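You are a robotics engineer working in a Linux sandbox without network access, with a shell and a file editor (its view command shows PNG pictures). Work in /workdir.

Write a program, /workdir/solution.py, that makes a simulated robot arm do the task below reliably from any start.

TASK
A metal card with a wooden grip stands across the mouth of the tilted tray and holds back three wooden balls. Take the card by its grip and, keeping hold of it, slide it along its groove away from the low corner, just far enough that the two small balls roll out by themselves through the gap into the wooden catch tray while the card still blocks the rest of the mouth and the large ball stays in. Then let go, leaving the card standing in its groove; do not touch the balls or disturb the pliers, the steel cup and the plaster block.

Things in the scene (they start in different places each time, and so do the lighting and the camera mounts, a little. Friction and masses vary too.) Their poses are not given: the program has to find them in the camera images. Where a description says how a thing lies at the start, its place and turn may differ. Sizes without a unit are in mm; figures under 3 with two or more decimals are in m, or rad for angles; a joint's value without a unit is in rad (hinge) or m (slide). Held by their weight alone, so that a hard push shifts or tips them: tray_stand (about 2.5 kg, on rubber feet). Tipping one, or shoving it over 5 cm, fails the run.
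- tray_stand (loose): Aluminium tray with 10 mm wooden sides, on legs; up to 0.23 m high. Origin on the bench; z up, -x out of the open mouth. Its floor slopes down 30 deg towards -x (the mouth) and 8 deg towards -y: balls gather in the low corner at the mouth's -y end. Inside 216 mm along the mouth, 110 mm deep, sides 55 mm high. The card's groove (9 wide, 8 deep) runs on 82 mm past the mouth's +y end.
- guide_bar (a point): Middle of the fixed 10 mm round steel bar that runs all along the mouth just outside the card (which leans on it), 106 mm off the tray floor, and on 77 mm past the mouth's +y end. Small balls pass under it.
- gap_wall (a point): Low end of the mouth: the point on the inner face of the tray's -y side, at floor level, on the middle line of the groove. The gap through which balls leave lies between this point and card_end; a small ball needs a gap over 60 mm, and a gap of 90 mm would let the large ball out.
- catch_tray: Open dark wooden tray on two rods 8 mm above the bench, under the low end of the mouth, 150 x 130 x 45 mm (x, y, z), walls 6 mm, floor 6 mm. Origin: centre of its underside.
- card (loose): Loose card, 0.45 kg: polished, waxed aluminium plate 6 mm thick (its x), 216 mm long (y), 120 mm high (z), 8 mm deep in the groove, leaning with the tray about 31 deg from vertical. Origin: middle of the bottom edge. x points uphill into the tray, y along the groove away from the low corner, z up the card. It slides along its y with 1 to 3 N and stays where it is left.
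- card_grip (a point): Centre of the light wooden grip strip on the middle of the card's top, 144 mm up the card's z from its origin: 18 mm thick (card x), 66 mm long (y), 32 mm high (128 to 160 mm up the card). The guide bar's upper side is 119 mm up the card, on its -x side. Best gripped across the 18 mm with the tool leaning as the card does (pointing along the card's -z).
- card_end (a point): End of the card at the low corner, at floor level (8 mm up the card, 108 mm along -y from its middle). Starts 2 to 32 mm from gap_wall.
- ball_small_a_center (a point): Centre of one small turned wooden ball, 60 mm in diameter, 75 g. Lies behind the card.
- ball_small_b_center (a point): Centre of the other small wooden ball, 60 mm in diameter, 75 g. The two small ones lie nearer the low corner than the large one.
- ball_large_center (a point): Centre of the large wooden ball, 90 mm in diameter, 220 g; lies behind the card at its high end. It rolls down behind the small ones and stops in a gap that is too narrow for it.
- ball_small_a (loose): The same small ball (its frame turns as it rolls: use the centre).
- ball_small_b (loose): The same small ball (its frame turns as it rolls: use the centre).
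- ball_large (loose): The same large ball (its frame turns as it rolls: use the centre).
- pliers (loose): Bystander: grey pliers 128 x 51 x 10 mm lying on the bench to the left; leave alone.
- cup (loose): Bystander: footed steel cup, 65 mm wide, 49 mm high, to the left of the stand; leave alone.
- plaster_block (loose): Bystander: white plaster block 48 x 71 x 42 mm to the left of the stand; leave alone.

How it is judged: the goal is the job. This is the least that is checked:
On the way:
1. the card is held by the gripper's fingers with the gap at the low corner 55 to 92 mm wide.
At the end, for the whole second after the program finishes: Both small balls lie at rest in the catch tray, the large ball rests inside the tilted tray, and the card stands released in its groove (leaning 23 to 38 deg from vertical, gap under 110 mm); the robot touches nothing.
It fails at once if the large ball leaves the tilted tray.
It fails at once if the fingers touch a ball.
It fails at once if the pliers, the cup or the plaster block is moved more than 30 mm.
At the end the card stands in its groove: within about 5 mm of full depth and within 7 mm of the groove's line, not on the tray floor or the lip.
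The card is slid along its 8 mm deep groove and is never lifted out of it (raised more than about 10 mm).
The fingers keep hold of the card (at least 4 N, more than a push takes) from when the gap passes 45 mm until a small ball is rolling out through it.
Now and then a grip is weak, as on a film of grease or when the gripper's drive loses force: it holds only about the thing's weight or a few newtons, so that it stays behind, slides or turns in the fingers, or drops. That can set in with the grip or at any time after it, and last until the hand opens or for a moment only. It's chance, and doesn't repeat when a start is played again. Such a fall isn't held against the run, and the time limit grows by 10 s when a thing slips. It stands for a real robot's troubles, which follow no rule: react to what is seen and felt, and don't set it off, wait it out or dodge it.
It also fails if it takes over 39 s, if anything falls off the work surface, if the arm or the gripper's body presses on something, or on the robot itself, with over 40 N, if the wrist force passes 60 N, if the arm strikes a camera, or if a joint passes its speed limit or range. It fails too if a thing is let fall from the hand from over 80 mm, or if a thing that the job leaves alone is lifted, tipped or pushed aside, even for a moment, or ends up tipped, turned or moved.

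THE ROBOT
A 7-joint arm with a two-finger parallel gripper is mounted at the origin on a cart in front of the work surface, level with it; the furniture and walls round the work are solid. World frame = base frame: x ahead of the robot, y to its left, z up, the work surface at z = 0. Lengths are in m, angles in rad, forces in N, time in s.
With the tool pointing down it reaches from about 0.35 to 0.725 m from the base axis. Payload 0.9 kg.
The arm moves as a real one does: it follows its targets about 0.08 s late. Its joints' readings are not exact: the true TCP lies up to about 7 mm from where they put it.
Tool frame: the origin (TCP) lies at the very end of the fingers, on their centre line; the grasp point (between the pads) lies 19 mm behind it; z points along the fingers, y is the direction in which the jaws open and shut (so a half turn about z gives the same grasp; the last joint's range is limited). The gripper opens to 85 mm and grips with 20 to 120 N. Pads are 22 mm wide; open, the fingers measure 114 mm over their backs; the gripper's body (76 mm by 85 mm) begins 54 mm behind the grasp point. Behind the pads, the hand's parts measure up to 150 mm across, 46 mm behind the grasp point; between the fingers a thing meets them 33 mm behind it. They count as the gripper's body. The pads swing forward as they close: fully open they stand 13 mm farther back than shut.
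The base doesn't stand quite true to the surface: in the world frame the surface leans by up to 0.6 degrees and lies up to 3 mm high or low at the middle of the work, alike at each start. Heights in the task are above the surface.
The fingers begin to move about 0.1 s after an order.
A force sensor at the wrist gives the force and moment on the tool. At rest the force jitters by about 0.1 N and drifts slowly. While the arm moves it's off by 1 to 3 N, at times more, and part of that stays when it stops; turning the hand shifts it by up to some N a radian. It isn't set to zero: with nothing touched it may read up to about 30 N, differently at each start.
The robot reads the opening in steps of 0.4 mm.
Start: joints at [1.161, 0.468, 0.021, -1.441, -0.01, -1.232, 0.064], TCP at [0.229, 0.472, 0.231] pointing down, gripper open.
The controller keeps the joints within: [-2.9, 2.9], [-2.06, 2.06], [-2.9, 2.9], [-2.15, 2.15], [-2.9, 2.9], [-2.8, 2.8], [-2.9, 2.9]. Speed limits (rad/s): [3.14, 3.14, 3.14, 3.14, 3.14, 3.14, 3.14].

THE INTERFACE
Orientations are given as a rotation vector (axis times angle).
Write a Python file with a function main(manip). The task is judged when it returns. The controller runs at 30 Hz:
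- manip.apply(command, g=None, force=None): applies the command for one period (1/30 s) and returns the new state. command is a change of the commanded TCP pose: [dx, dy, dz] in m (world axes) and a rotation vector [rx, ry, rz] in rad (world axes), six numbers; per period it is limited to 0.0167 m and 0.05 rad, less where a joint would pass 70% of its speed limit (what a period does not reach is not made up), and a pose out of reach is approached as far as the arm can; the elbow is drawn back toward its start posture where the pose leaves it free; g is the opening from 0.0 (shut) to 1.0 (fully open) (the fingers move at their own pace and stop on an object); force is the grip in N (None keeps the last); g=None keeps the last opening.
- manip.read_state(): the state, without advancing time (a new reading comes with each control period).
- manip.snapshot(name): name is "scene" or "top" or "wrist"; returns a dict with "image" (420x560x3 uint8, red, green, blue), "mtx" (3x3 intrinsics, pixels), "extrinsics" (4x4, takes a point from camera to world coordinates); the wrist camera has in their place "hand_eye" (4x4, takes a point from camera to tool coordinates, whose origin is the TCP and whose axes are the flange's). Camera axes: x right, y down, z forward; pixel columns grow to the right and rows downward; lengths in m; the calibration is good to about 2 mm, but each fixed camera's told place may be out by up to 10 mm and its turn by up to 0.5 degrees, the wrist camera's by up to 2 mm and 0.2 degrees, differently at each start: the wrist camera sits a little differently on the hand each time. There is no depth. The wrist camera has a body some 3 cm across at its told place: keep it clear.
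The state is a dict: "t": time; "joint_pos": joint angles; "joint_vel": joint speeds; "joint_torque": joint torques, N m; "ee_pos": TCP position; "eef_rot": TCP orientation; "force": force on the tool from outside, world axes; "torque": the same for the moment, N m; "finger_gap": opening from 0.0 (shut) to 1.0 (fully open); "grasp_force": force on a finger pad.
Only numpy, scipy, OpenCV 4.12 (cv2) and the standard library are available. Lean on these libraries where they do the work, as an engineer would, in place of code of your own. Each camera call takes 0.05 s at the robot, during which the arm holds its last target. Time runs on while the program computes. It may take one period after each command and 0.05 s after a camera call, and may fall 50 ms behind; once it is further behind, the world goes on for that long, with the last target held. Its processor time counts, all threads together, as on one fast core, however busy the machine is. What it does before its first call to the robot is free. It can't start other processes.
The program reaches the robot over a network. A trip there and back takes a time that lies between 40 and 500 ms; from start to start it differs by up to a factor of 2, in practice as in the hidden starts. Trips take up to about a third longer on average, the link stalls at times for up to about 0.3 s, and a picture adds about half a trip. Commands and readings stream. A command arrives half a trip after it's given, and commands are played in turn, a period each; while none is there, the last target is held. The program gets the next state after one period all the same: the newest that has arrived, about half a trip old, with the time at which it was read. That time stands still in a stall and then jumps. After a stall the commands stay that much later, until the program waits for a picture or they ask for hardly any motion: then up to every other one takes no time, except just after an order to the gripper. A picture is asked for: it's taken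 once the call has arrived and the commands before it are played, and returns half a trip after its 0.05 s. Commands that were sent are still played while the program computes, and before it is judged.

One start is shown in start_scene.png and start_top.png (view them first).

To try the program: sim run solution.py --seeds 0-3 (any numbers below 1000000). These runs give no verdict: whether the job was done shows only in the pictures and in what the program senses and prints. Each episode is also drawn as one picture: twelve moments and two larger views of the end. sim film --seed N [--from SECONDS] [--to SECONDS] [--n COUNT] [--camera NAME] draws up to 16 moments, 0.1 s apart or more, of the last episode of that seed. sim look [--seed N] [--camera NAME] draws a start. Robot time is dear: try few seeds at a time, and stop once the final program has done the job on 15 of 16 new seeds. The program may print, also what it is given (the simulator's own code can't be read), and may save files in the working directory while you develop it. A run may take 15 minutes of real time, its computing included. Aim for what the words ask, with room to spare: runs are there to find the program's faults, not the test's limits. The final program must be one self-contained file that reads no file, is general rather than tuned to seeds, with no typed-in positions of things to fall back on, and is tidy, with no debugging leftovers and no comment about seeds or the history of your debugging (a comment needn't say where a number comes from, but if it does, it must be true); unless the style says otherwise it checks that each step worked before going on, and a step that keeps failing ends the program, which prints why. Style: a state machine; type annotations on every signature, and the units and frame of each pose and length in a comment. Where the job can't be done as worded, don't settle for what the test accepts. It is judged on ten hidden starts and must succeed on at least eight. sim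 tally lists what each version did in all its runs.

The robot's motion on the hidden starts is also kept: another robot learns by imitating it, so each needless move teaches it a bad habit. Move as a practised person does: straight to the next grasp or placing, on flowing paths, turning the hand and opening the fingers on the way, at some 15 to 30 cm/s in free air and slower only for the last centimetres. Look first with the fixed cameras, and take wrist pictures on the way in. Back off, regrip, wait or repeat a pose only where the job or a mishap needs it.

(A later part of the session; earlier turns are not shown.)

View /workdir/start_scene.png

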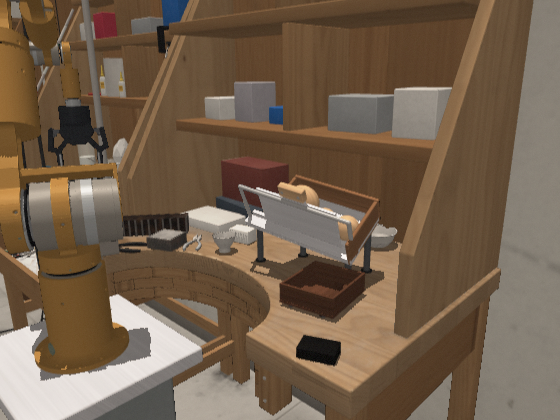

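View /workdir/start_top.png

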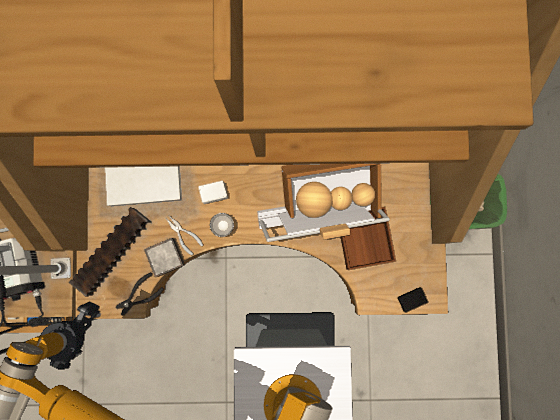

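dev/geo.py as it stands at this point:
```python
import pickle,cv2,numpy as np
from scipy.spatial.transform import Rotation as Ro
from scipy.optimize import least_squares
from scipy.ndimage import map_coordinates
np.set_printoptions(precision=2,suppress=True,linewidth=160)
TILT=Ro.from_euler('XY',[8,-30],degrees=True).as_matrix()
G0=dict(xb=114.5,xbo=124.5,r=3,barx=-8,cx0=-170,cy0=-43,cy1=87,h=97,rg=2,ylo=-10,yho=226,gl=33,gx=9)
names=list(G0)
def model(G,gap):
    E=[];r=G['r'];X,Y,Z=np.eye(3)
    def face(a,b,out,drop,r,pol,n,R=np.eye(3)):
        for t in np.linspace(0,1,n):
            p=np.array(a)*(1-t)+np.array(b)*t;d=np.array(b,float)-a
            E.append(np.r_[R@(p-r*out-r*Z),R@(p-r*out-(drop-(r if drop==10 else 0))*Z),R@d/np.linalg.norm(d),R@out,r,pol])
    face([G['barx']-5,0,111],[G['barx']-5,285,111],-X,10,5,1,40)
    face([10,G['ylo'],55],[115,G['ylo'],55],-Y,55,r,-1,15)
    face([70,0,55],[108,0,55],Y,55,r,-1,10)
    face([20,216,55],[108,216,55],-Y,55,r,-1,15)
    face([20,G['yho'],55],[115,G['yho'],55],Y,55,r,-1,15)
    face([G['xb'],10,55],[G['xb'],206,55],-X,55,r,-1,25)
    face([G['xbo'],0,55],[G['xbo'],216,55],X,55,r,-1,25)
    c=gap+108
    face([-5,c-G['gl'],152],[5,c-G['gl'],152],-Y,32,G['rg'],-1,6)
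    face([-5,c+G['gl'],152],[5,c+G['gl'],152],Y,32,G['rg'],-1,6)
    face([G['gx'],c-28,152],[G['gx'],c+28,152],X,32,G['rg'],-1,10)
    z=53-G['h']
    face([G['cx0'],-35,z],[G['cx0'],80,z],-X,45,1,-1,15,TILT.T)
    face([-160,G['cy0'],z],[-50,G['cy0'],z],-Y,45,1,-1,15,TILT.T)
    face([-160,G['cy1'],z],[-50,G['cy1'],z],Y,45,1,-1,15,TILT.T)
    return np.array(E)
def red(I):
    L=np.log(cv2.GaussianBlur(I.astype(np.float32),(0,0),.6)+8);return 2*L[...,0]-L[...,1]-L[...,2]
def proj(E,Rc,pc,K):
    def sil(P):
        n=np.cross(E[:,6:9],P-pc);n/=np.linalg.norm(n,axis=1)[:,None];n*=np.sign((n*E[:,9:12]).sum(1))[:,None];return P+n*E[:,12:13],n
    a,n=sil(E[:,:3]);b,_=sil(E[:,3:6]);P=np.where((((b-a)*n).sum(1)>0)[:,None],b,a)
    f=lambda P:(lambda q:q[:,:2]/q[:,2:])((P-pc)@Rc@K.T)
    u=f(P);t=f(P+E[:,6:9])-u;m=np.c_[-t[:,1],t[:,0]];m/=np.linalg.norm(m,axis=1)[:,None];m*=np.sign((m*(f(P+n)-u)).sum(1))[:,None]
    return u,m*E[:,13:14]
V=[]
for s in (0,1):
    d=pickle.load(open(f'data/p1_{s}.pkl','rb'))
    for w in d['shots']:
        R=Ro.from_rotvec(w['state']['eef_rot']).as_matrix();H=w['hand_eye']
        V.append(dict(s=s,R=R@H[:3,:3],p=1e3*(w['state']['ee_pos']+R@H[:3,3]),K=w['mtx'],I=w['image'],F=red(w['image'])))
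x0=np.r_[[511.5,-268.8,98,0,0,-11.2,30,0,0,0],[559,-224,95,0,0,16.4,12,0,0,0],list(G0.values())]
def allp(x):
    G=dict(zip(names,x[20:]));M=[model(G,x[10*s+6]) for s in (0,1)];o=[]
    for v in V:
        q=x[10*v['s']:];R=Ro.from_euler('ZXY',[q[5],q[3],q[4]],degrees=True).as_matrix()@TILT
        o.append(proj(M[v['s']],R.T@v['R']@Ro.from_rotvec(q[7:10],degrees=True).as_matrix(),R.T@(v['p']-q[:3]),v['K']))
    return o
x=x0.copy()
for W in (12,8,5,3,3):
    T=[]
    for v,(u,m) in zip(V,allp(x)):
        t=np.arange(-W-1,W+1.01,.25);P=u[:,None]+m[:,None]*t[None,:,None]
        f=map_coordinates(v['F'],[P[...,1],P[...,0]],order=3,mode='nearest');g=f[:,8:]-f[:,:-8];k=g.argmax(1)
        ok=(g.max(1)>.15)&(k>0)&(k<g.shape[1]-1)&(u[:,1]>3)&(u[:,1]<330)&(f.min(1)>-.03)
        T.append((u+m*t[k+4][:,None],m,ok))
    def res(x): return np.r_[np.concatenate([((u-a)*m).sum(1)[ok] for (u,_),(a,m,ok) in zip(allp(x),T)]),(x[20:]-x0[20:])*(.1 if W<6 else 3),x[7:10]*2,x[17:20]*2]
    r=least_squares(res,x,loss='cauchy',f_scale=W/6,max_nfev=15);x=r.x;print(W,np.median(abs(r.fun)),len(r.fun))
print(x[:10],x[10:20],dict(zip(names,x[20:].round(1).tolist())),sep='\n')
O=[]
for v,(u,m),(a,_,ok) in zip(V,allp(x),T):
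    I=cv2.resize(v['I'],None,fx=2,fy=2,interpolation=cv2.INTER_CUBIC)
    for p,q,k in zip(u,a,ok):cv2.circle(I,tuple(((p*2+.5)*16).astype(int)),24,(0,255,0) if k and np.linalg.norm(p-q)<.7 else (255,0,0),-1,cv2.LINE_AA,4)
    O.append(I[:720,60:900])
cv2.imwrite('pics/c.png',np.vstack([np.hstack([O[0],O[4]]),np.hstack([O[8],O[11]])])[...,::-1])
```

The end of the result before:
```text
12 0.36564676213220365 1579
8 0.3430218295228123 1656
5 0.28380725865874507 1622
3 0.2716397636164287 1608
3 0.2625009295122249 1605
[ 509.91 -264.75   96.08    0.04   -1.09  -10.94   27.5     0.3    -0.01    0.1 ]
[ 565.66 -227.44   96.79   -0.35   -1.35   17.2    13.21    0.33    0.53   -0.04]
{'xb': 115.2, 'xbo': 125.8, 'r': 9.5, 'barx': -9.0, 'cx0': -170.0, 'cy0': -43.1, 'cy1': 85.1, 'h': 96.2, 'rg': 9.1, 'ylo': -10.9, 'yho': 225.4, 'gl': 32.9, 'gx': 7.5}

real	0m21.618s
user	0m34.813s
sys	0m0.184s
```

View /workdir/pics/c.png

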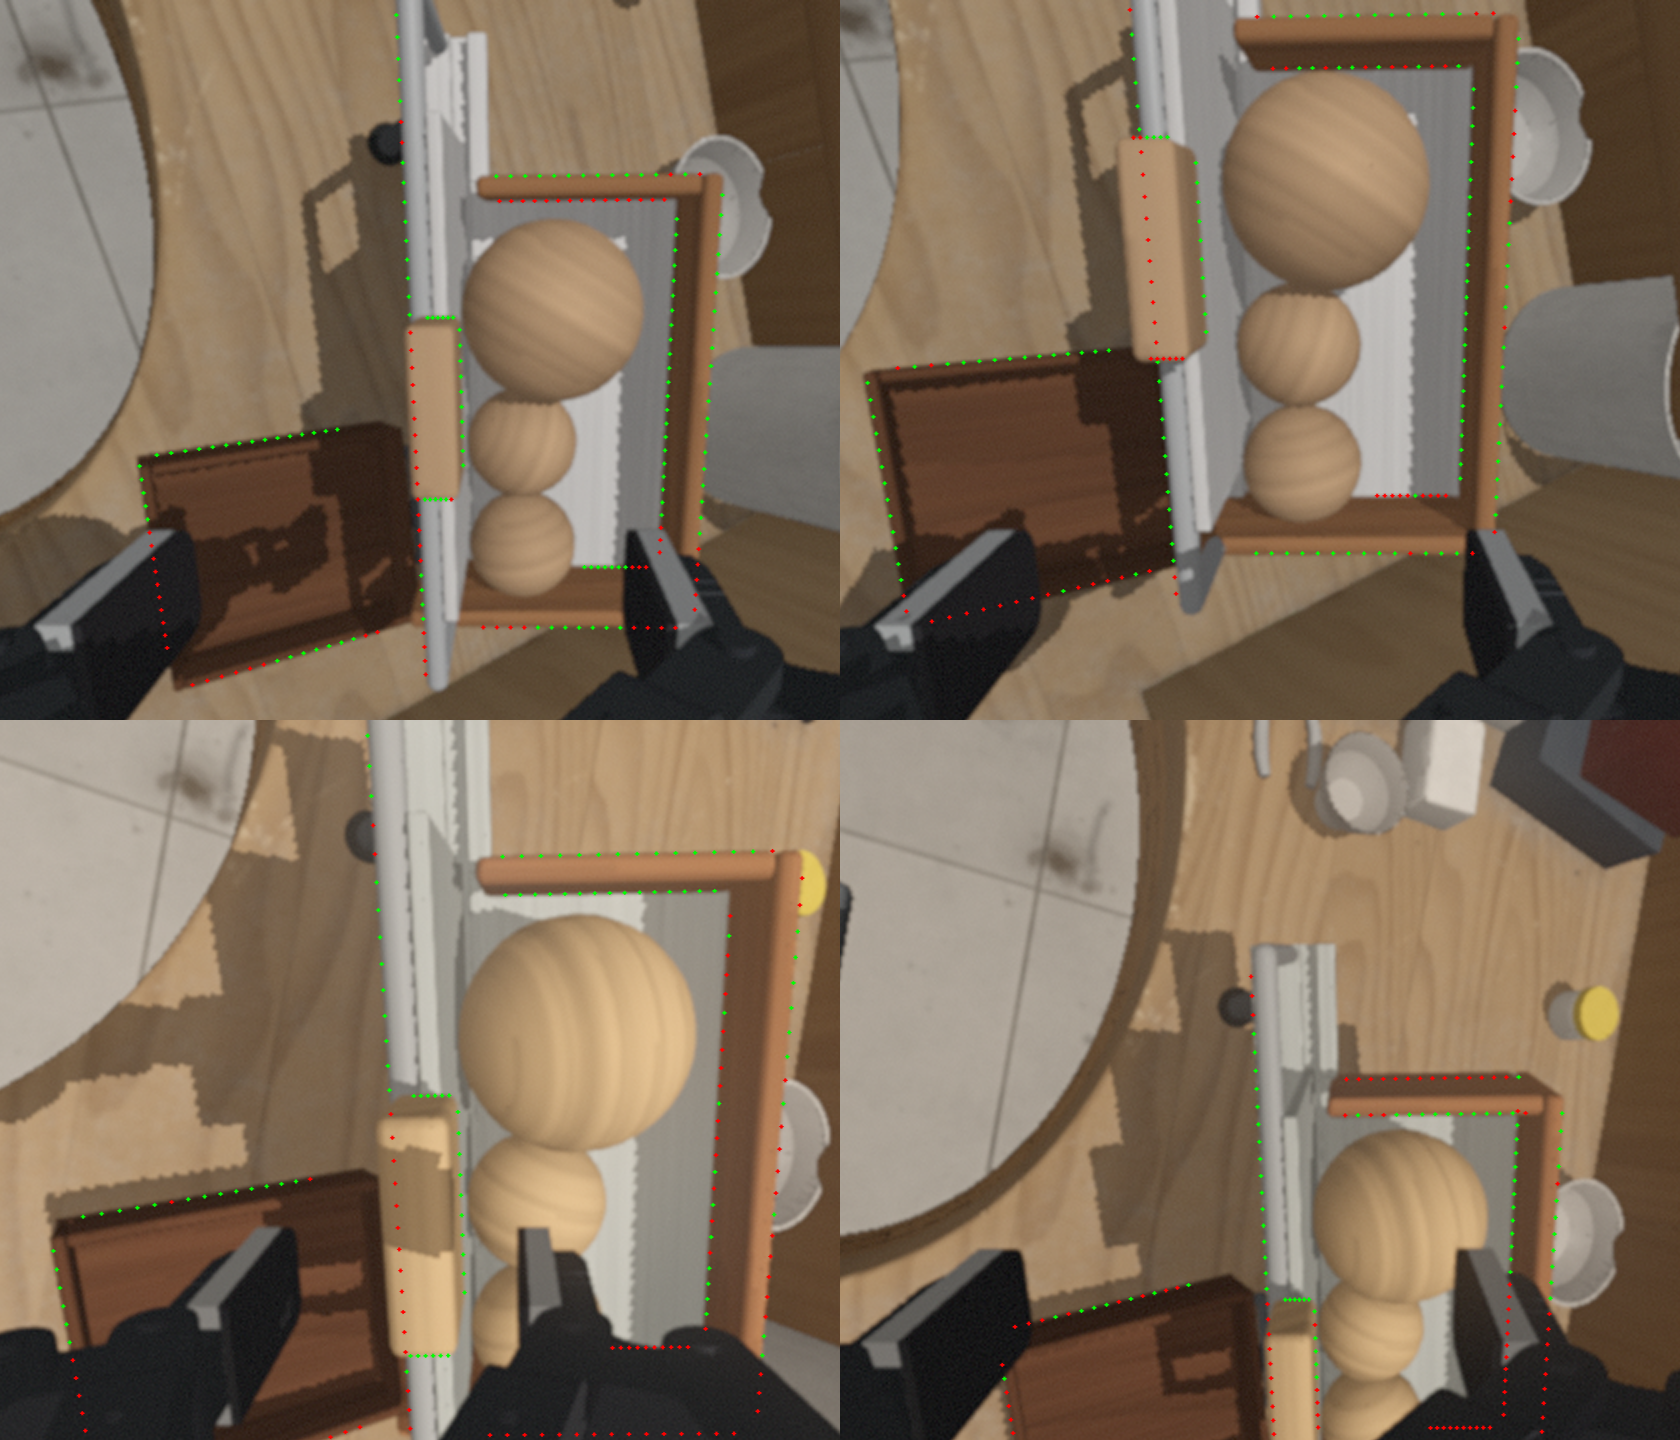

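```bash
cd /workdir; python3 - <<'E'
s=open('dev/geo.py').read()
s=s.replace("gl=33,gx=9)","gl=33,gx=7.5,k1=0,fs=0,du=0,dv=0)").replace("barx=-8","barx=-9.5")
s=s.replace("def proj(E,Rc,pc,K):","def proj(E,Rc,pc,K,G):").replace("f=lambda P:(lambda q:q[:,:2]/q[:,2:])((P-pc)@Rc@K.T)","""def f(P):
        q=(P-pc)@Rc;q=q[:,:2]/q[:,2:];return q*(1+G['k1']/100*(q*q).sum(1)[:,None])*K[0,0]*(1+G['fs']/100)+K[:2,2]+[G['du'],G['dv']]""").replace("v['K']))","v['K'],G))")
open('dev/geo2.py','w').write(s)
E
OMP_NUM_THREADS=1 python3 dev/geo2.py
```

```text
12 0.3731183826255871 1626
8 0.33850426174003206 1654
5 0.28845539021409017 1630
3 0.2653378347909177 1612
3 0.2585045121165551 1614
[ 511.87 -265.79   94.79    0.21   -1.5   -10.85   28.06    0.47    0.32    0.09]
[ 567.52 -227.31   95.15   -0.13   -1.71   17.29   13.76    0.54    0.8    -0.04]
{'xb': 114.2, 'xbo': 125.0, 'r': 8.8, 'barx': -9.1, 'cx0': -171.6, 'cy0': -43.5, 'cy1': 84.5, 'h': 95.8, 'rg': 8.4, 'ylo': -10.7, 'yho': 225.6, 'gl': 32.7, 'gx': 7.4, 'k1': -2.2, 'fs': 0.9, 'du': 1.7, 'dv': -1.9}
```

```bash
cd /workdir; cat > dev/part_vision.py <<'E'
"""Slide the card along its groove until the two small balls roll out, then let go.

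Lengths are in m, angles in rad, forces in N and times in s; image measures are in pixels.
Frames:
  world  the robot's base: x ahead, y left, z up.
  tray   origin at gap_wall, x uphill, y along the groove away from the low corner, z up the card.
  level  origin at gap_wall, with the stand's axes (the tray frame without its slope).
  tool   origin at the TCP, z along the fingers, y across the jaws.
"""
from dataclasses import dataclass, replace
from enum import Enum, auto
from typing import Any, Callable, Optional

import cv2
import numpy as np
from scipy.ndimage import map_coordinates
from scipy.optimize import least_squares
from scipy.spatial.transform import Rotation, Slerp

Array = np.ndarray
X, Y, Z = np.eye(3)

# Shape of the things (m, tray frame unless noted).
SLOPE = Rotation.from_euler("XY", [8, -30], degrees=True).as_matrix()  # tray axes in the level frame
CORNER_HEIGHT = 0.096                         # gap_wall above the bench
MOUTH, BACK = 0.216, 0.1145                   # inner faces of the high side (y) and the back (x)
WALL, WALL_TOP = 0.010, 0.055
BAR_X, BAR_Z, BAR_RADIUS, BAR_END = -0.0095, 0.106, 0.005, 0.293
CARD_HALF = 0.108                             # from card_end to the grip's middle, along y
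GRIP_HALF, GRIP_THICK, GRIP_FOOT, GRIP_TOP = 0.033, 0.018, 0.120, 0.152
CATCH_LOW = np.array([-0.170, -0.044, 0.008 - CORNER_HEIGHT])  # catch tray's corners, level frame
CATCH_HIGH = CATCH_LOW + [0.150, 0.130, 0.045]
CATCH_WALL = 0.006
SMALL_RADIUS, LARGE_RADIUS = 0.030, 0.045
START_GAPS = (0.002, 0.032)


# ---------------------------------------------------------------------------------- perception

@dataclass(frozen=True)
class Tray:
    """Where the tray and its card are."""
    origin: Array  # gap_wall, m, world
    axes: Array    # columns: the tray's axes in the world
    gap: float     # from gap_wall to card_end, m, along tray y

    def to_world(self, points: Array) -> Array:
        """Points in m, from the tray frame to the world."""
        return self.origin + np.asarray(points) @ self.axes.T

    def moved(self, step: Array) -> "Tray":
        """step: shift (m) and rotation vector (rad), both in tray axes, and change of gap (m)."""
        turn = Rotation.from_rotvec(step[3:6]).as_matrix()
        return Tray(self.to_world(step[:3]), self.axes @ turn, self.gap + step[6])


class View:
    """A picture with its camera. Its redness ignores shade and tells metal, light and dark wood apart."""

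    def __init__(self, shot: dict, pose: Array) -> None:
        """pose: 4x4, camera to world, m."""
        self.image, self.mtx = shot["image"], shot["mtx"]
        self.axes, self.eye = pose[:3, :3], pose[:3, 3]
        self.smooth = cv2.GaussianBlur(self.image.astype(np.float32), (0, 0), 0.6)
        self.redness = cv2.transform(cv2.log(self.smooth + 8), np.float32([[2, -1, -1]]))

    def mask_hand(self) -> None:
        """Mark the black fingers and their surroundings as unseen (NaN)."""
        black = (self.smooth[..., 0] < 45) & (self.redness < 0.45)
        black = cv2.erode(black.astype(np.uint8), np.ones((5, 5), np.uint8))
        self.redness[cv2.dilate(black, np.ones((13, 13), np.uint8)) > 0] = np.nan

    def project(self, points: Array) -> Array:
        """World points (m) to pixels."""
        rays = (points - self.eye) @ (self.axes @ self.mtx.T)
        return rays[..., :2] / rays[..., 2:]

    def point_at_height(self, pixel: tuple[int, int], height: float) -> Array:
        """The world point (m) seen at a pixel, given its world z (m)."""
        ray = self.axes @ np.linalg.solve(self.mtx, [*pixel, 1.0])
        return self.eye + ray * (height - self.eye[2]) / ray[2]


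def unit(vectors: Array) -> Array:
    return vectors / np.linalg.norm(vectors, axis=-1, keepdims=True)


def dot(a: Array, b: Array) -> Array:
    return np.sum(a * b, axis=-1, keepdims=True)


def sample(channel: Array, pixels: Array) -> Array:
    """A channel's values at pixels (column, row); NaN outside the picture."""
    return map_coordinates(channel, [pixels[..., 1], pixels[..., 0]], order=1, cval=np.nan)


def contrast(view: View, pixels: Array, normals: Array, reach: float) -> Array:
    """How well edges at these pixels are borne out (-1 to 1), averaged over the last axis of points."""
    rise = sample(view.redness, pixels + reach * normals) - sample(view.redness, pixels - reach * normals)
    return np.clip(np.nan_to_num(rise) / 0.4, -1, 1).mean(axis=-1)


def face(start: list, end: list, outward: Array, height: float, count: int, radius: float = 0.004,
         metal: bool = False, on_card: bool = False, axes: Array = np.eye(3)) -> Array:
    """Samples of an upright face whose rounded top edge runs from start to end (m, in the given axes).

    A row holds, in the tray frame: top and foot centres of the rounding, direction of the edge, outward
    normal, radius, the sign of the change of redness going outward, and whether it moves with the card.
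    """
    top = np.linspace(start, end, count) - radius * (outward + Z)
    foot = top - (height - radius) * Z
    along = unit(top[-1] - top[0])
    rest = np.r_[axes @ along, axes @ outward, radius, 1 if metal else -1, on_card]
    return np.hstack([top @ axes.T, foot @ axes.T, np.tile(rest, (count, 1))])


def build_model() -> Array:
    """The faces whose outlines show as a change of redness (m, tray frame)."""
    bar_x, bar_top, outer = BAR_X - BAR_RADIUS, BAR_Z + BAR_RADIUS, BACK + WALL
    (x0, y0, z0), (x1, y1, z1) = CATCH_LOW, CATCH_HIGH
    catch = dict(height=z1 - z0, count=12, radius=0.001, axes=SLOPE.T)
    faces = [
        face([bar_x, 0, bar_top], [bar_x, BAR_END, bar_top], -X, BAR_RADIUS, 36, BAR_RADIUS, metal=True),
        face([0.01, -WALL, WALL_TOP], [BACK, -WALL, WALL_TOP], -Y, WALL_TOP, 12),
        face([0.07, 0, WALL_TOP], [0.108, 0, WALL_TOP], Y, WALL_TOP, 8),
        face([0.02, MOUTH, WALL_TOP], [0.108, MOUTH, WALL_TOP], -Y, WALL_TOP, 12),
        face([0.02, MOUTH + WALL, WALL_TOP], [BACK, MOUTH + WALL, WALL_TOP], Y, WALL_TOP, 12),
        face([BACK, WALL, WALL_TOP], [BACK, MOUTH - WALL, WALL_TOP], -X, WALL_TOP, 20),
        face([outer, 0, WALL_TOP], [outer, MOUTH, WALL_TOP], X, WALL_TOP, 14),
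        face([x0, y0 + 0.01, z1], [x0, y1 - 0.01, z1], -X, **catch),
        face([x0 + 0.01, y0, z1], [x1 - 0.04, y0, z1], -Y, **catch),
        face([x0 + 0.01, y1, z1], [x1 - 0.04, y1, z1], Y, **catch),
    ]
    for side in (-1, 1):
        y = CARD_HALF + side * GRIP_HALF
        faces.append(face([-0.007, y, GRIP_TOP], [0.001, y, GRIP_TOP], side * Y, GRIP_TOP - GRIP_FOOT, 6,
                          on_card=True))
    return np.vstack(faces)


MODEL = build_model()
ON_CARD = MODEL[:, 14] > 0


def outline(view: View, tray: Tray, model: Array) -> tuple[Array, Array]:
    """The faces' silhouette points (m, world) and their image normals, pointing to the redder side."""
    eye = (view.eye - tray.origin) @ tray.axes  # m, tray frame
    slide = model[:, 14:15] * tray.gap * Y
    top, foot, along = model[:, 0:3] + slide, model[:, 3:6] + slide, model[:, 6:9]
    aside = unit(np.cross(along, top - eye))
    aside *= np.sign(dot(aside, model[:, 9:12]))
    points = tray.to_world(np.where(dot(foot - top, aside) > 0, foot, top) + aside * model[:, 12:13])
    normals = (aside @ tray.axes.T @ view.axes)[:, :2]
    return points, unit(normals) * model[:, 13:14]


def search_place(view: View, guesses: list[Tray], shifts: Array, reach: float) -> Tray:
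    """The best match among all guesses under all shifts (m, world); reach is in pixels."""
    matches = []
    for tray in guesses:
        points, normals = outline(view, tray, MODEL[~ON_CARD][::2])
        scores = contrast(view, view.project(points + shifts[:, None]), normals, reach)
        matches.append((scores.max(), replace(tray, origin=tray.origin + shifts[scores.argmax()])))
    return max(matches, key=lambda match: match[0])[1]


def search_gap(view: View, tray: Tray) -> Tray:
    """Find the grip's ends anywhere along the groove."""
    trays = [replace(tray, gap=gap) for gap in np.arange(-0.006, 0.1, 0.002)]
    points, normals = (np.array(part) for part in zip(*(outline(view, t, MODEL[ON_CARD]) for t in trays)))
    reach = max(2.0, 0.003 * view.mtx[0, 0] / np.linalg.norm(points[0, 0] - view.eye))
    return trays[contrast(view, view.project(points), normals, reach).argmax()]


def find_edges(channel: Array, pixels: Array, normals: Array, reach: float) -> tuple[Array, Array]:
    """The steepest rise within reach along each normal: its pixel, and whether it is a clear one."""
    offsets = np.arange(-reach - 1, reach + 1.1, 0.25)
    profile = sample(channel, pixels[:, None] + normals[:, None] * offsets[:, None])
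    rise = np.nan_to_num(profile[:, 8:] - profile[:, :-8])
    peak = rise.argmax(axis=1)
    clear = (rise.max(axis=1) > 0.14) & (peak > 0) & (peak < rise.shape[1] - 1)
    return pixels + normals * offsets[peak + 4, None], clear


def refine(view: View, guess: Tray, shift_sd: float, turn_sd: float) -> tuple[Tray, Array]:
    """Fit the model to the edges, trusting the guess to shift_sd (m) and turn_sd (rad).

    Returns the fit and which of the model's samples lie on an edge.
    """
    spread = np.array([shift_sd] * 3 + [turn_sd] * 3 + [0.02])
    step = np.zeros(7)
    for reach in (9, 5, 3):
        points, normals = outline(view, guess.moved(step), MODEL)
        edges, clear = find_edges(view.redness, view.project(points), normals, reach)

        def misses(trial: Array) -> Array:
            return dot(view.project(outline(view, guess.moved(trial), MODEL)[0]) - edges, normals)[:, 0]

        step = least_squares(lambda trial: np.r_[misses(trial)[clear], 0.5 * trial / spread], step,
                             x_scale=spread, loss="soft_l1", f_scale=reach / 10, max_nfev=5).x
    return guess.moved(step), clear & (np.abs(misses(step)) < 1.0)


def grid(half: float, count: int) -> Array:
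    """Shifts (m) on a square in the xy plane."""
    ticks = np.linspace(-half, half, count)
    return np.array([[x, y, 0.0] for x in ticks for y in ticks])


def locate_from_top(view: View) -> Optional[Tray]:
    """Try each dark red patch of the catch tray's size as the catch tray, with the stand turned about it."""
    middle = np.r_[(CATCH_LOW + CATCH_HIGH)[:2] / 2, CATCH_HIGH[2]]  # of the rim, m, level frame
    size = int(0.1 * view.mtx[0, 0] / view.eye[2])
    patches = cv2.blur(view.redness, (size, size)) - cv2.blur(np.maximum(view.redness, np.median(view.redness)),
                                                              (2 * size, 2 * size))
    turns = Rotation.from_euler("z", np.arange(-60, 61, 5), degrees=True).as_matrix()
    guesses = []
    for _ in range(4):
        pixel = cv2.minMaxLoc(patches)[3]
        cv2.circle(patches, pixel, 2 * size, float(patches.min()), -1)
        centre = view.point_at_height(pixel, CORNER_HEIGHT + middle[2])
        guesses += [Tray(centre - turn @ middle, turn @ SLOPE, 0.0) for turn in turns]
    tray = search_place(view, guesses, grid(0.03, 7), 3.0)
    tray, matched = refine(view, search_gap(view, tray), 0.005, 0.01)
    return tray if matched.mean() > 0.35 else None


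def locate_from_wrist(view: View, guess: Tray) -> Optional[Tray]:
    """Correct a rough pose with a wrist picture of the whole tray."""
    tray = search_place(view, [guess], grid(0.032, 17) @ guess.axes.T, 4.0)
    tray, matched = refine(view, search_gap(view, tray), 0.01, 0.01)
    return tray if matched.mean() > 0.35 and matched[ON_CARD].sum() >= 3 else None


def measure_gap(view: View, known: Tray) -> Optional[Tray]:
    """Find the card again, from close by, in a tray whose pose is known."""
    tray, matched = refine(view, search_gap(view, known), 0.0005, 0.001)
    return tray if matched[ON_CARD].sum() >= 3 else None


def jaw_offset(shot: dict, opening: float) -> float:
    """Where the wrist camera sees the middle between the fingertips (m, along tool y); opening in m."""
    view = View(shot, shot["hand_eye"])  # this view's world is the tool frame
    brightness = np.log(view.smooth[..., 0] + 60)
    offsets = []
    for side in (-1, 1):
        tip = np.linspace([-0.006, side * opening / 2, -0.003], [0.008, side * opening / 2, -0.003], 9)
        pixels = view.project(tip)
        per_metre = (view.project(tip + 0.001 * Y) - pixels) / 0.001
        edges, clear = find_edges(brightness, pixels, -side * unit(per_metre), 10)
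        if clear.sum() < 5:
            return 0.0
        offsets.append(np.median((dot(edges - pixels, per_metre) / dot(per_metre, per_metre))[clear]))
    return float(np.mean(offsets)) if abs(offsets[0] - offsets[1]) < 0.003 else 0.0
E
cat > dev/t_top.py <<'E'
import sys,time,pickle,glob;sys.path.insert(0,'dev')
import part_vision as P,cv2,numpy as np
from part_vision import *
np.set_printoptions(precision=1,suppress=True)
def desc(t): return None if t is None else (t.origin*1e3,Rotation.from_matrix(t.axes).as_euler('ZXY',degrees=True),round(t.gap*1e3,1))
M=[None]
r0=P.refine
def rf(*a):
    M[0]=r0(*a);return M[0]
P.refine=rf
def draw(v,k=2):
    t,m=M[0];I=cv2.resize(v.image,None,fx=k,fy=k,interpolation=cv2.INTER_CUBIC)
    for p,o in zip(v.project(outline(v,t,MODEL)[0]),m):cv2.circle(I,tuple(((p*k+(k-1)/2)*16).astype(int)),22,(0,255,0) if o else (0,0,255),-1,cv2.LINE_AA,4)
    return I
def wview(w):
    T=np.eye(4);T[:3,:3]=Rotation.from_rotvec(w['state']['eef_rot']).as_matrix();T[:3,3]=w['state']['ee_pos'];v=View(w,T@w['hand_eye']);v.mask_hand();return v
if __name__=='__main__':
  O=[]
  for s in (0,1):
    d=pickle.load(open(f'data/p1_{s}.pkl','rb'));t0=time.process_time();t=locate_from_top(View(d['top'],d['top']['extrinsics']));print(desc(t),M[0][1].mean(),time.process_time()-t0)
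    for w in d['shots']:
        t0=time.process_time();q=locate_from_wrist(wview(w),t);print('  ',desc(q),M[0][1].mean().round(2),M[0][1][ON_CARD].sum(),round(time.process_time()-t0,3),round(1e3*jaw_offset(w,w['state']['finger_gap']*.085),2))
  for i in range(5,29,2):
    v=View(dict(d['top'],image=cv2.imread(f'pics/look_{i}.png')[...,::-1].copy()),d['top']['extrinsics']);print(desc(locate_from_top(v)),M[0][1].mean().round(2));O.append(draw(v)[280:600,440:900])
  cv2.imwrite('pics/t.png',np.vstack([np.hstack(O[i:i+4]) for i in (0,4,8)])[...,::-1])
E
OMP_NUM_THREADS=1 python3 dev/t_top.py
```

View /workdir/pics/t.png

```text
(array([ 511.1, -265.9,  100.3]), array([-11.3,   8.3, -30.5]), np.float64(27.4)) 0.7654320987654321 0.07797837799999996
   (array([ 512.1, -267.6,   94.7]), array([-10.6,   7.7, -31.6]), np.float64(28.3)) 0.61 10 0.042 0.0
   (array([ 510.5, -266.9,   96.1]), array([-10.5,   8.2, -31. ]), np.float64(28.9)) 0.58 6 0.038 0.0
   (array([ 510.5, -267.2,   95.4]), array([-10.7,   7.9, -31.1]), np.float64(28.5)) 0.46 7 0.036 0.0
   (array([ 509.5, -265.9,   97.9]), array([-10.8,   7.7, -30.8]), np.float64(27.4)) 0.43 6 0.027 -0.37
   (array([ 509.5, -267.7,   96.1]), array([-10.8,   7.9, -30.9]), np.float64(28.4)) 0.6 4 0.03 0.0
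   (array([ 504.2, -262.8,  104.7]), array([-10.8,   8.1, -29.8]), np.float64(29.6)) 0.35 6 0.026 0.0
(array([ 554.6, -216.2,   92.4]), array([ 16.7,   8.3, -30.5]), np.float64(11.8)) 0.6851851851851852 0.06471933600000002
   (array([ 564.8, -229.9,   92.8]), array([ 17.5,   7.8, -31.3]), np.float64(15.0)) 0.66 12 0.029 0.0
   (array([ 563.9, -230.5,   94.8]), array([ 17.3,   7.7, -30.8]), np.float64(15.0)) 0.59 5 0.031 -1.64
   (array([ 563.9, -230.2,   94.5]), array([ 17.3,   7.7, -30.7]), np.float64(14.7)) 0.46 5 0.029 -1.71
   (array([ 561.6, -229.3,   96. ]), array([ 17. ,   8. , -30.5]), np.float64(13.8)) 0.36 6 0.025 -2.0
   (array([ 563.1, -229.9,   96.2]), array([ 16.9,   7.3, -30.8]), np.float64(12.4)) 0.67 6 0.033 0.0
   (array([ 562.3, -230.2,   97.8]), array([ 17.4,   7.2, -30.6]), np.float64(13.7)) 0.38 6 0.05 0.0
(array([ 501.7, -183.6,   69.4]), array([ -8.5,   7.5, -29.6]), np.float64(21.6)) 0.79
(array([ 514.9, -283.6,   81.1]), array([  9.7,   7.6, -29.8]), np.float64(24.3)) 0.76
(array([ 472.3, -227.5,   90.4]), array([  2.9,   8.3, -28.6]), np.float64(100.0)) 0.75
(array([ 485.4, -291.8,   58. ]), array([ -7.5,   7.5, -28.3]), np.float64(77.5)) 0.81
(array([ 520.1, -192.4,   65.4]), array([ -2.8,   7.1, -29.1]), np.float64(18.1)) 0.72
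(array([ 572.1, -191.2,   83.9]), array([  8.1,   8.8, -30.4]), np.float64(23.9)) 0.57
(array([ 499.5, -177.9,   77.8]), array([ 11.9,   8.8, -28.7]), np.float64(10.7)) 0.73
(array([ 488.3, -228.9,   79. ]), array([  9.5,   7.9, -28.7]), np.float64(27.0)) 0.7
(array([ 549.2, -274.3,   51.9]), array([ -6.8,   8.3, -29.6]), np.float64(3.0)) 0.52
(array([ 466.2, -239.7,   89.9]), array([-12.8,   7. , -27.9]), np.float64(27.3)) 0.73
(array([ 482.3, -178.9,   63.7]), array([ -9.2,   7.8, -29.2]), np.float64(5.2)) 0.78
(array([ 536.6, -195.5,   93.9]), array([ -4.1,   7.5, -30.2]), np.float64(28.2)) 0.6
```

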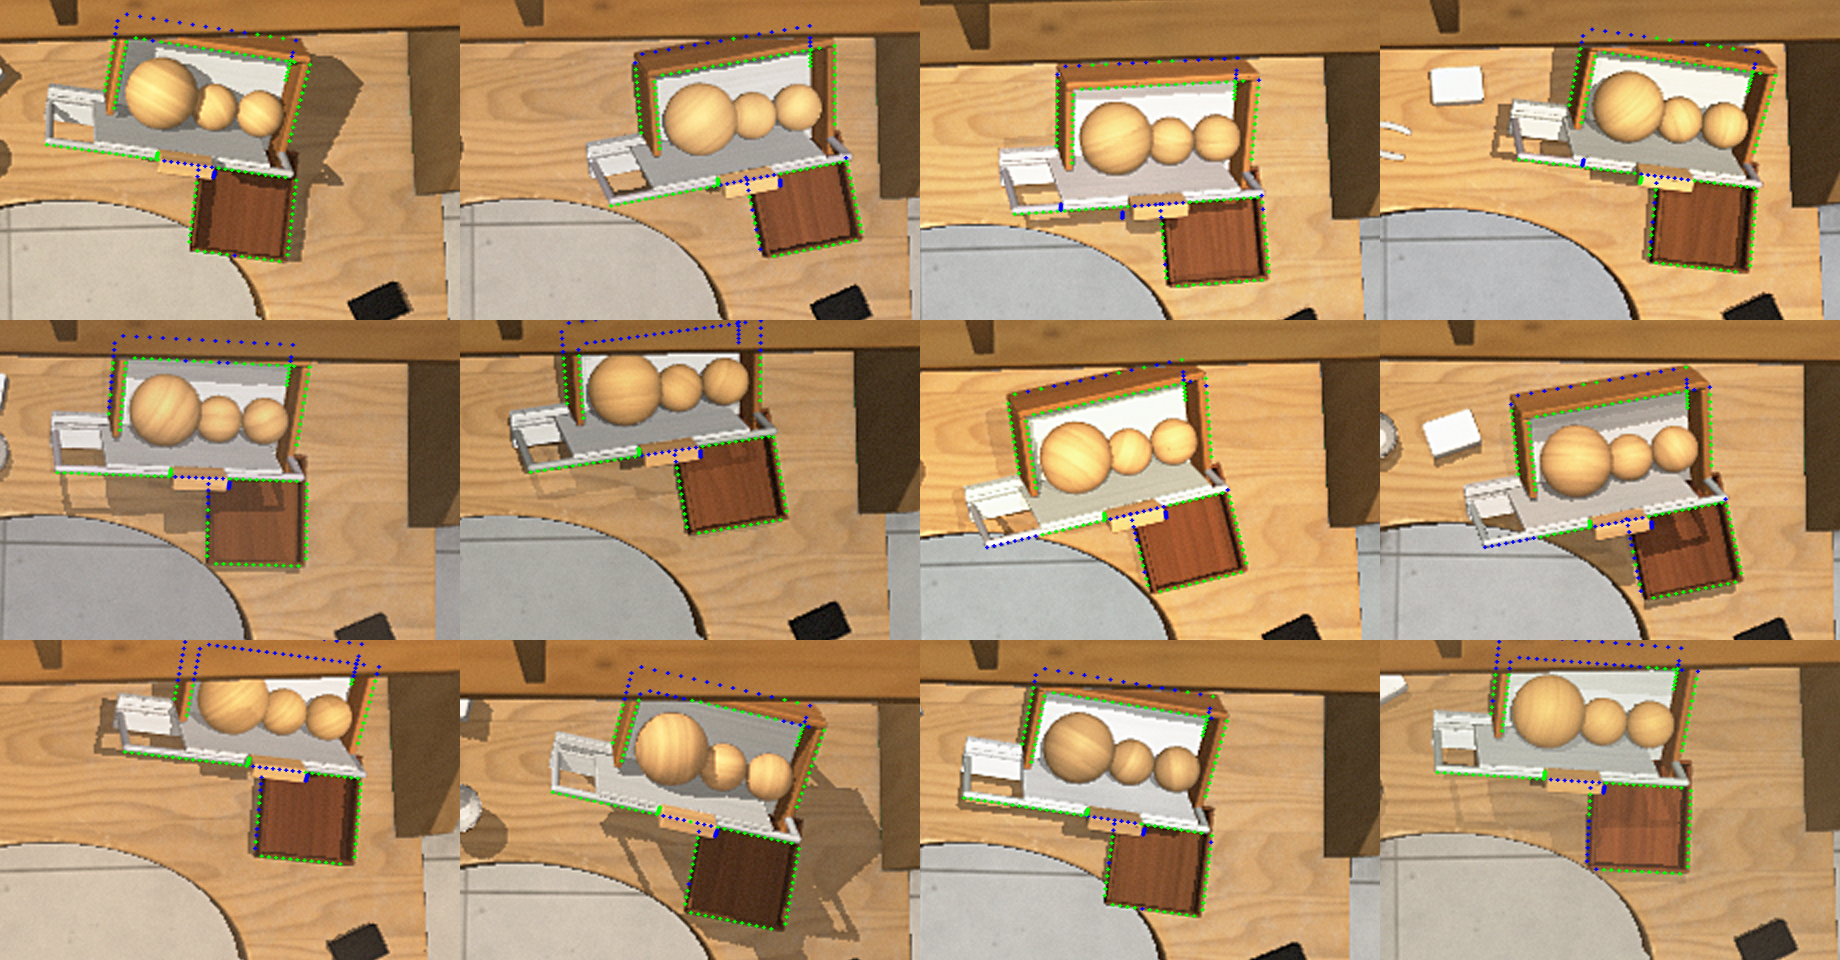

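```bash
cd /workdir; python3 - <<'E'
s=open('dev/part_vision.py').read()
def R(a,b):
    global s
    assert a in s,a
    s=s.replace(a,b)
R("both in tray axes,","both in world axes,")
R("Tray(self.to_world(step[:3]), self.axes @ turn,","Tray(self.origin + step[:3], turn @ self.axes,")
R("[0.001, y, GRIP_TOP], side * Y, GRIP_TOP - GRIP_FOOT, 6,","[0.007, y, GRIP_TOP], side * Y, GRIP_TOP - GRIP_FOOT, 10,")
R('''def search_gap(view: View, tray: Tray) -> Tray:
    """Find the grip's ends anywhere along the groove."""''','''def search_gap(view: View, tray: Tray, widest: float) -> Tray:
    """Find the grip's ends along the groove, for gaps up to widest (m)."""''')
R("np.arange(-0.006, 0.1, 0.002)","np.arange(-0.004, widest + 0.005, 0.002)")
R('''guess: Tray, shift_sd: float, turn_sd: float) -> tuple[Tray, Array]:
    """Fit the model to the edges, trusting the guess to shift_sd (m) and turn_sd (rad).''','''guess: Tray, shift_sd: list[float], turn_sd: list[float]) -> tuple[Tray, Array]:
    """Fit the model to the edges, trusting the guess to shift_sd (m) and turn_sd (rad) on each world axis.''')
R("np.array([shift_sd] * 3 + [turn_sd] * 3 + [0.02])","np.array(shift_sd + turn_sd + [0.02])")
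R("search_gap(view, tray), 0.005, 0.01)","search_gap(view, tray, START_GAP_MAX), [0.01, 0.01, 0.001], [0.002, 0.002, 0.05])")
R("search_gap(view, tray), 0.01, 0.01)","search_gap(view, tray, guess.gap + START_GAP_MAX), [0.01] * 3, [0.01] * 3)")
R("search_gap(view, known), 0.0005, 0.001)","search_gap(view, known, 2 * LARGE_RADIUS), [0.0003] * 3, [0.0005] * 3)")
R("START_GAPS = (0.002, 0.032)","START_GAP_MAX = 0.032")
open('dev/part_vision.py','w').write(s)
E
cat > dev/part_motion.py <<'E'


# -------------------------------------------------------------------------------------- motion

PERIOD = 1 / 30
FULL_OPENING = 0.085
TOOL_IN_TRAY = np.column_stack([-Y, -X, -Z])  # jaws across the card, wrist camera on the low corner's side
GRASP_X, GRASP_Z = 0.0, 0.123    # TCP, m, tray frame: on the groove's middle line, 12 mm above the bar
LOOK_RISE = 0.11                 # m above the grasp, tray z
CLEAR_OPENING = 0.046            # m between the pads, going on and off the grip
GRIP_FORCE = 40.0
TARGET_GAP = 0.071


def profile(length: float, speed: float, ramp: float) -> Array:
    """Share of a path (length in m) done after each period, at speed (m/s) with smooth ramps (s)."""
    window = np.hanning(round(ramp / PERIOD) + 2)[1:-1]
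    pace = np.convolve(np.ones(max(int(np.ceil(length / speed / PERIOD)), 1)), window)
    return np.cumsum(pace) / pace.sum()


class Arm:
    """The robot, with the commanded TCP pose (m, world) kept alongside."""

    def __init__(self, manip: Any) -> None:
        self.manip = manip
        self.state = manip.read_state()
        self.position = np.array(self.state["ee_pos"])
        self.rotation = Rotation.from_rotvec(self.state["eef_rot"])
        self.force_zero = np.array(self.state["force"])

    @property
    def force(self) -> Array:
        return self.state["force"] - self.force_zero

    @property
    def opening(self) -> float:
        return self.state["finger_gap"] * FULL_OPENING

    def zero_force(self) -> None:
        self.force_zero = np.array(self.state["force"])

    def step(self, position: Array, rotation: Rotation, opening: Optional[float] = None) -> None:
        change = np.r_[position - self.position, (rotation * self.rotation.inv()).as_rotvec()]
        g = None if opening is None else opening / FULL_OPENING
        self.state = self.manip.apply(change, g=g, force=GRIP_FORCE)
        self.position, self.rotation = position, rotation

    def hold(self, opening: Optional[float] = None) -> None:
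        self.step(self.position, self.rotation, opening)

    def swing(self, position: Array, rotation: Rotation, opening: float) -> None:
        ends = np.array([self.position, position])
        radius, bearing = np.hypot(ends[:, 0], ends[:, 1]), np.arctan2(ends[:, 1], ends[:, 0])
        hand = Slerp([0, 1], Rotation.from_euler("z", -bearing) * Rotation.concatenate([self.rotation, rotation]))
        length = np.linalg.norm([np.ptp(radius), radius.mean() * np.ptp(bearing), np.ptp(ends[:, 2])])
        for share in np.minimum(profile(length, 0.28, 0.6), 1):
            turn = Rotation.from_euler("z", np.interp(share, [0, 1], bearing))
            height = np.interp(1 - (1 - share) ** 2, [0, 1], ends[:, 2])
            self.step(turn.apply([np.interp(share, [0, 1], radius), 0, height]), turn * hand(share), opening)

    def shot(self, name):
        shot = self.manip.snapshot(name)
        self.state = self.manip.read_state()
        return shot

    def wrist_view(self, shot, off):
        tool = np.eye(4)
        tool[:3, :3] = Rotation.from_rotvec(self.state["eef_rot"]).as_matrix()
        tool[:3, 3] = self.state["ee_pos"] - off * tool[:3, 1]
        view = View(shot, tool @ shot["hand_eye"])
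        view.mask_hand()
        return view


def desc(t): return None if t is None else ((t.origin*1e3).round(1),Rotation.from_matrix(t.axes).as_euler('ZXY',degrees=True).round(2),round(t.gap*1e3,1))

def main(manip):
    arm = Arm(manip)
    arm.shot("scene")
    shot = arm.shot("top")
    tray = locate_from_top(View(shot, shot["extrinsics"])); print(desc(tray))
    pose = lambda t, rise: (t.to_world([GRASP_X, t.gap + CARD_HALF, GRASP_Z + rise]), Rotation.from_matrix(t.axes @ TOOL_IN_TRAY))
    arm.swing(*pose(tray, LOOK_RISE), CLEAR_OPENING)
    shot = arm.shot("wrist"); off = jaw_offset(shot, arm.opening)
    tray = locate_from_wrist(arm.wrist_view(shot, off), tray); print(desc(tray), off, arm.state['t'])
    p, r = pose(tray, 0); p0 = arm.position; hand = Slerp([0, 1], Rotation.concatenate([arm.rotation, r]))
    d = (p - p0) @ tray.axes
    for s in np.minimum(profile(abs(d[2]), 0.16, 0.6), 1):
        e = 1 - (1 - min(s / 0.7, 1)) ** 2
        arm.step(p0 + tray.axes @ (d * [e, e, s]), hand(e))
    shot = arm.shot("wrist"); print('at grasp', desc(measure_gap(arm.wrist_view(shot, off), tray)))
    arm.zero_force()
    give = np.zeros(3)
    def comply(y, opening=None):
        f = arm.force @ tray.axes
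        give[:] = np.clip(give + 0.0004 * PERIOD * (f - np.clip(f, -3, 3)) * [1, 0, 1], -0.004, 0.004)
        arm.step(p + tray.axes @ (give + y * Y), r, opening)
    for o in np.r_[np.linspace(CLEAR_OPENING, 0.014, 12), np.zeros(14)]:
        comply(0, o)
    L = TARGET_GAP - tray.gap
    for s in profile(L, 0.06, 0.4):
        comply(L * s)
    for i in range(4):
        shot = arm.shot("wrist"); print('slid', desc(measure_gap(arm.wrist_view(shot, off), tray)), arm.state['t'])
        arm.shot("scene")
    arm.shot("top")
    for i in range(12): arm.hold(CLEAR_OPENING)
    p0 = arm.position
    for s in profile(0.08, 0.16, 0.5):
        arm.step(p0 + tray.axes[:, 2] * 0.08 * s, r)
    shot = arm.shot("wrist"); print('end', desc(measure_gap(arm.wrist_view(shot, off), tray)))
    arm.shot("scene"); arm.shot("top")
E
cat > dev/rec.py <<'E'


_main = main
def main(manip):
    import pickle
    class Rec:
        def __init__(s): s.log=[];s.shots=[]
        def read_state(s): return manip.read_state()
        def apply(s,c,g=None,force=None):
            st=manip.apply(c,g=g,force=force);s.log.append(dict(st,cmd=np.array(c),g=g));return st
        def snapshot(s,n):
            w=manip.snapshot(n);s.shots.append(dict(w,name=n,state=manip.read_state(),k=len(s.log)));return w
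    r=Rec();key='%05d'%(abs(manip.read_state()['force'][0]*1e4)%1e5);print('rec',key)
    try:_main(r)
    finally:pickle.dump(dict(log=r.log,shots=r.shots),open(f'/workdir/data/r_{key}.pkl','wb'))
E
cat dev/part_vision.py dev/part_motion.py dev/rec.py > dev/run.py; sim run dev/run.py --seeds 1-2
```

```text
seed 1: ran (12.04 s, 0.06 s of it while the program computed)
  peaks (forces smoothed over 0.04 s; joint_speed as a share of its limit): {'wrist_N': 8.13, 'joint_speed': 0.18}
  printed:
    rec 26966
    (array([ 554.4, -216.3,   94.2]), array([ 16.73,   8.21, -30.34]), np.float64(11.7))
    (array([ 565.9, -223.5,   95.8]), array([ 16.59,   7.55, -31.13]), np.float64(12.4)) -0.0017136922475143412 3.7333
    at grasp (array([ 564. , -225.3,   96.1]), array([ 16.62,   7.53, -31.11]), np.float64(12.8))
    slid (array([ 565.1, -223.9,   95.4]), array([ 16.62,   7.54, -31.14]), np.float64(70.9)) 7.6083
    slid (array([ 565. , -224.2,   95.6]), array([ 16.63,   7.54, -31.13]), np.float64(71.1)) 7.9083
    slid (array([ 565. , -224.3,   95.7]), array([ 16.62,   7.55, -31.13]), np.float64(71.2)) 8.225
    slid (array([ 565.3, -224. ,   95.5]), array([ 16.62,   7.54, -31.13]), np.float64(71.1)) 8.5333
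    end (array([ 564.1, -226.3,   96.2]), array([ 16.71,   7.55, -31.15]), np.float64(72.4))
seed 2: ran (12.06 s, 0.08 s of it while the program computed)
  peaks (forces smoothed over 0.04 s; joint_speed as a share of its limit): {'wrist_N': 19.15, 'joint_speed': 0.33}
  printed:
    rec 06615
    (array([ 521.3, -182.9,   97.5]), array([ -8.93,   8.05, -30.24]), np.float64(21.6))
    (array([ 518.1, -178.6,   94.6]), array([ -9.16,   7.68, -31.09]), np.float64(21.6)) 2.1552747074282956e-06 3.4667
    at grasp (array([ 517.6, -179. ,   95.2]), array([ -9.15,   7.69, -31.09]), np.float64(21.4))
    slid (array([ 517.4, -178.5,   95.9]), array([ -8.83,   7.7 , -31.1 ]), np.float64(71.3)) 7.325
    slid (array([ 517.9, -178.5,   95.5]), array([ -8.74,   7.7 , -31.09]), np.float64(71.6)) 7.6833
    slid (array([ 516.3, -178.7,   96.1]), array([ -8.94,   7.69, -31.1 ]), np.float64(71.3)) 8.0417
    slid (array([ 516.5, -178.7,   96. ]), array([ -8.94,   7.69, -31.1 ]), np.float64(71.4)) 8.4
    end (array([ 517.2, -179. ,   94.8]), array([ -9.  ,   7.69, -31.1 ]), np.float64(70.8))
seed 1 drawn, picture: /workdir/pics/film_6_1.png
seed 2 drawn, picture: /workdir/pics/film_6_2.png
2 run
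```

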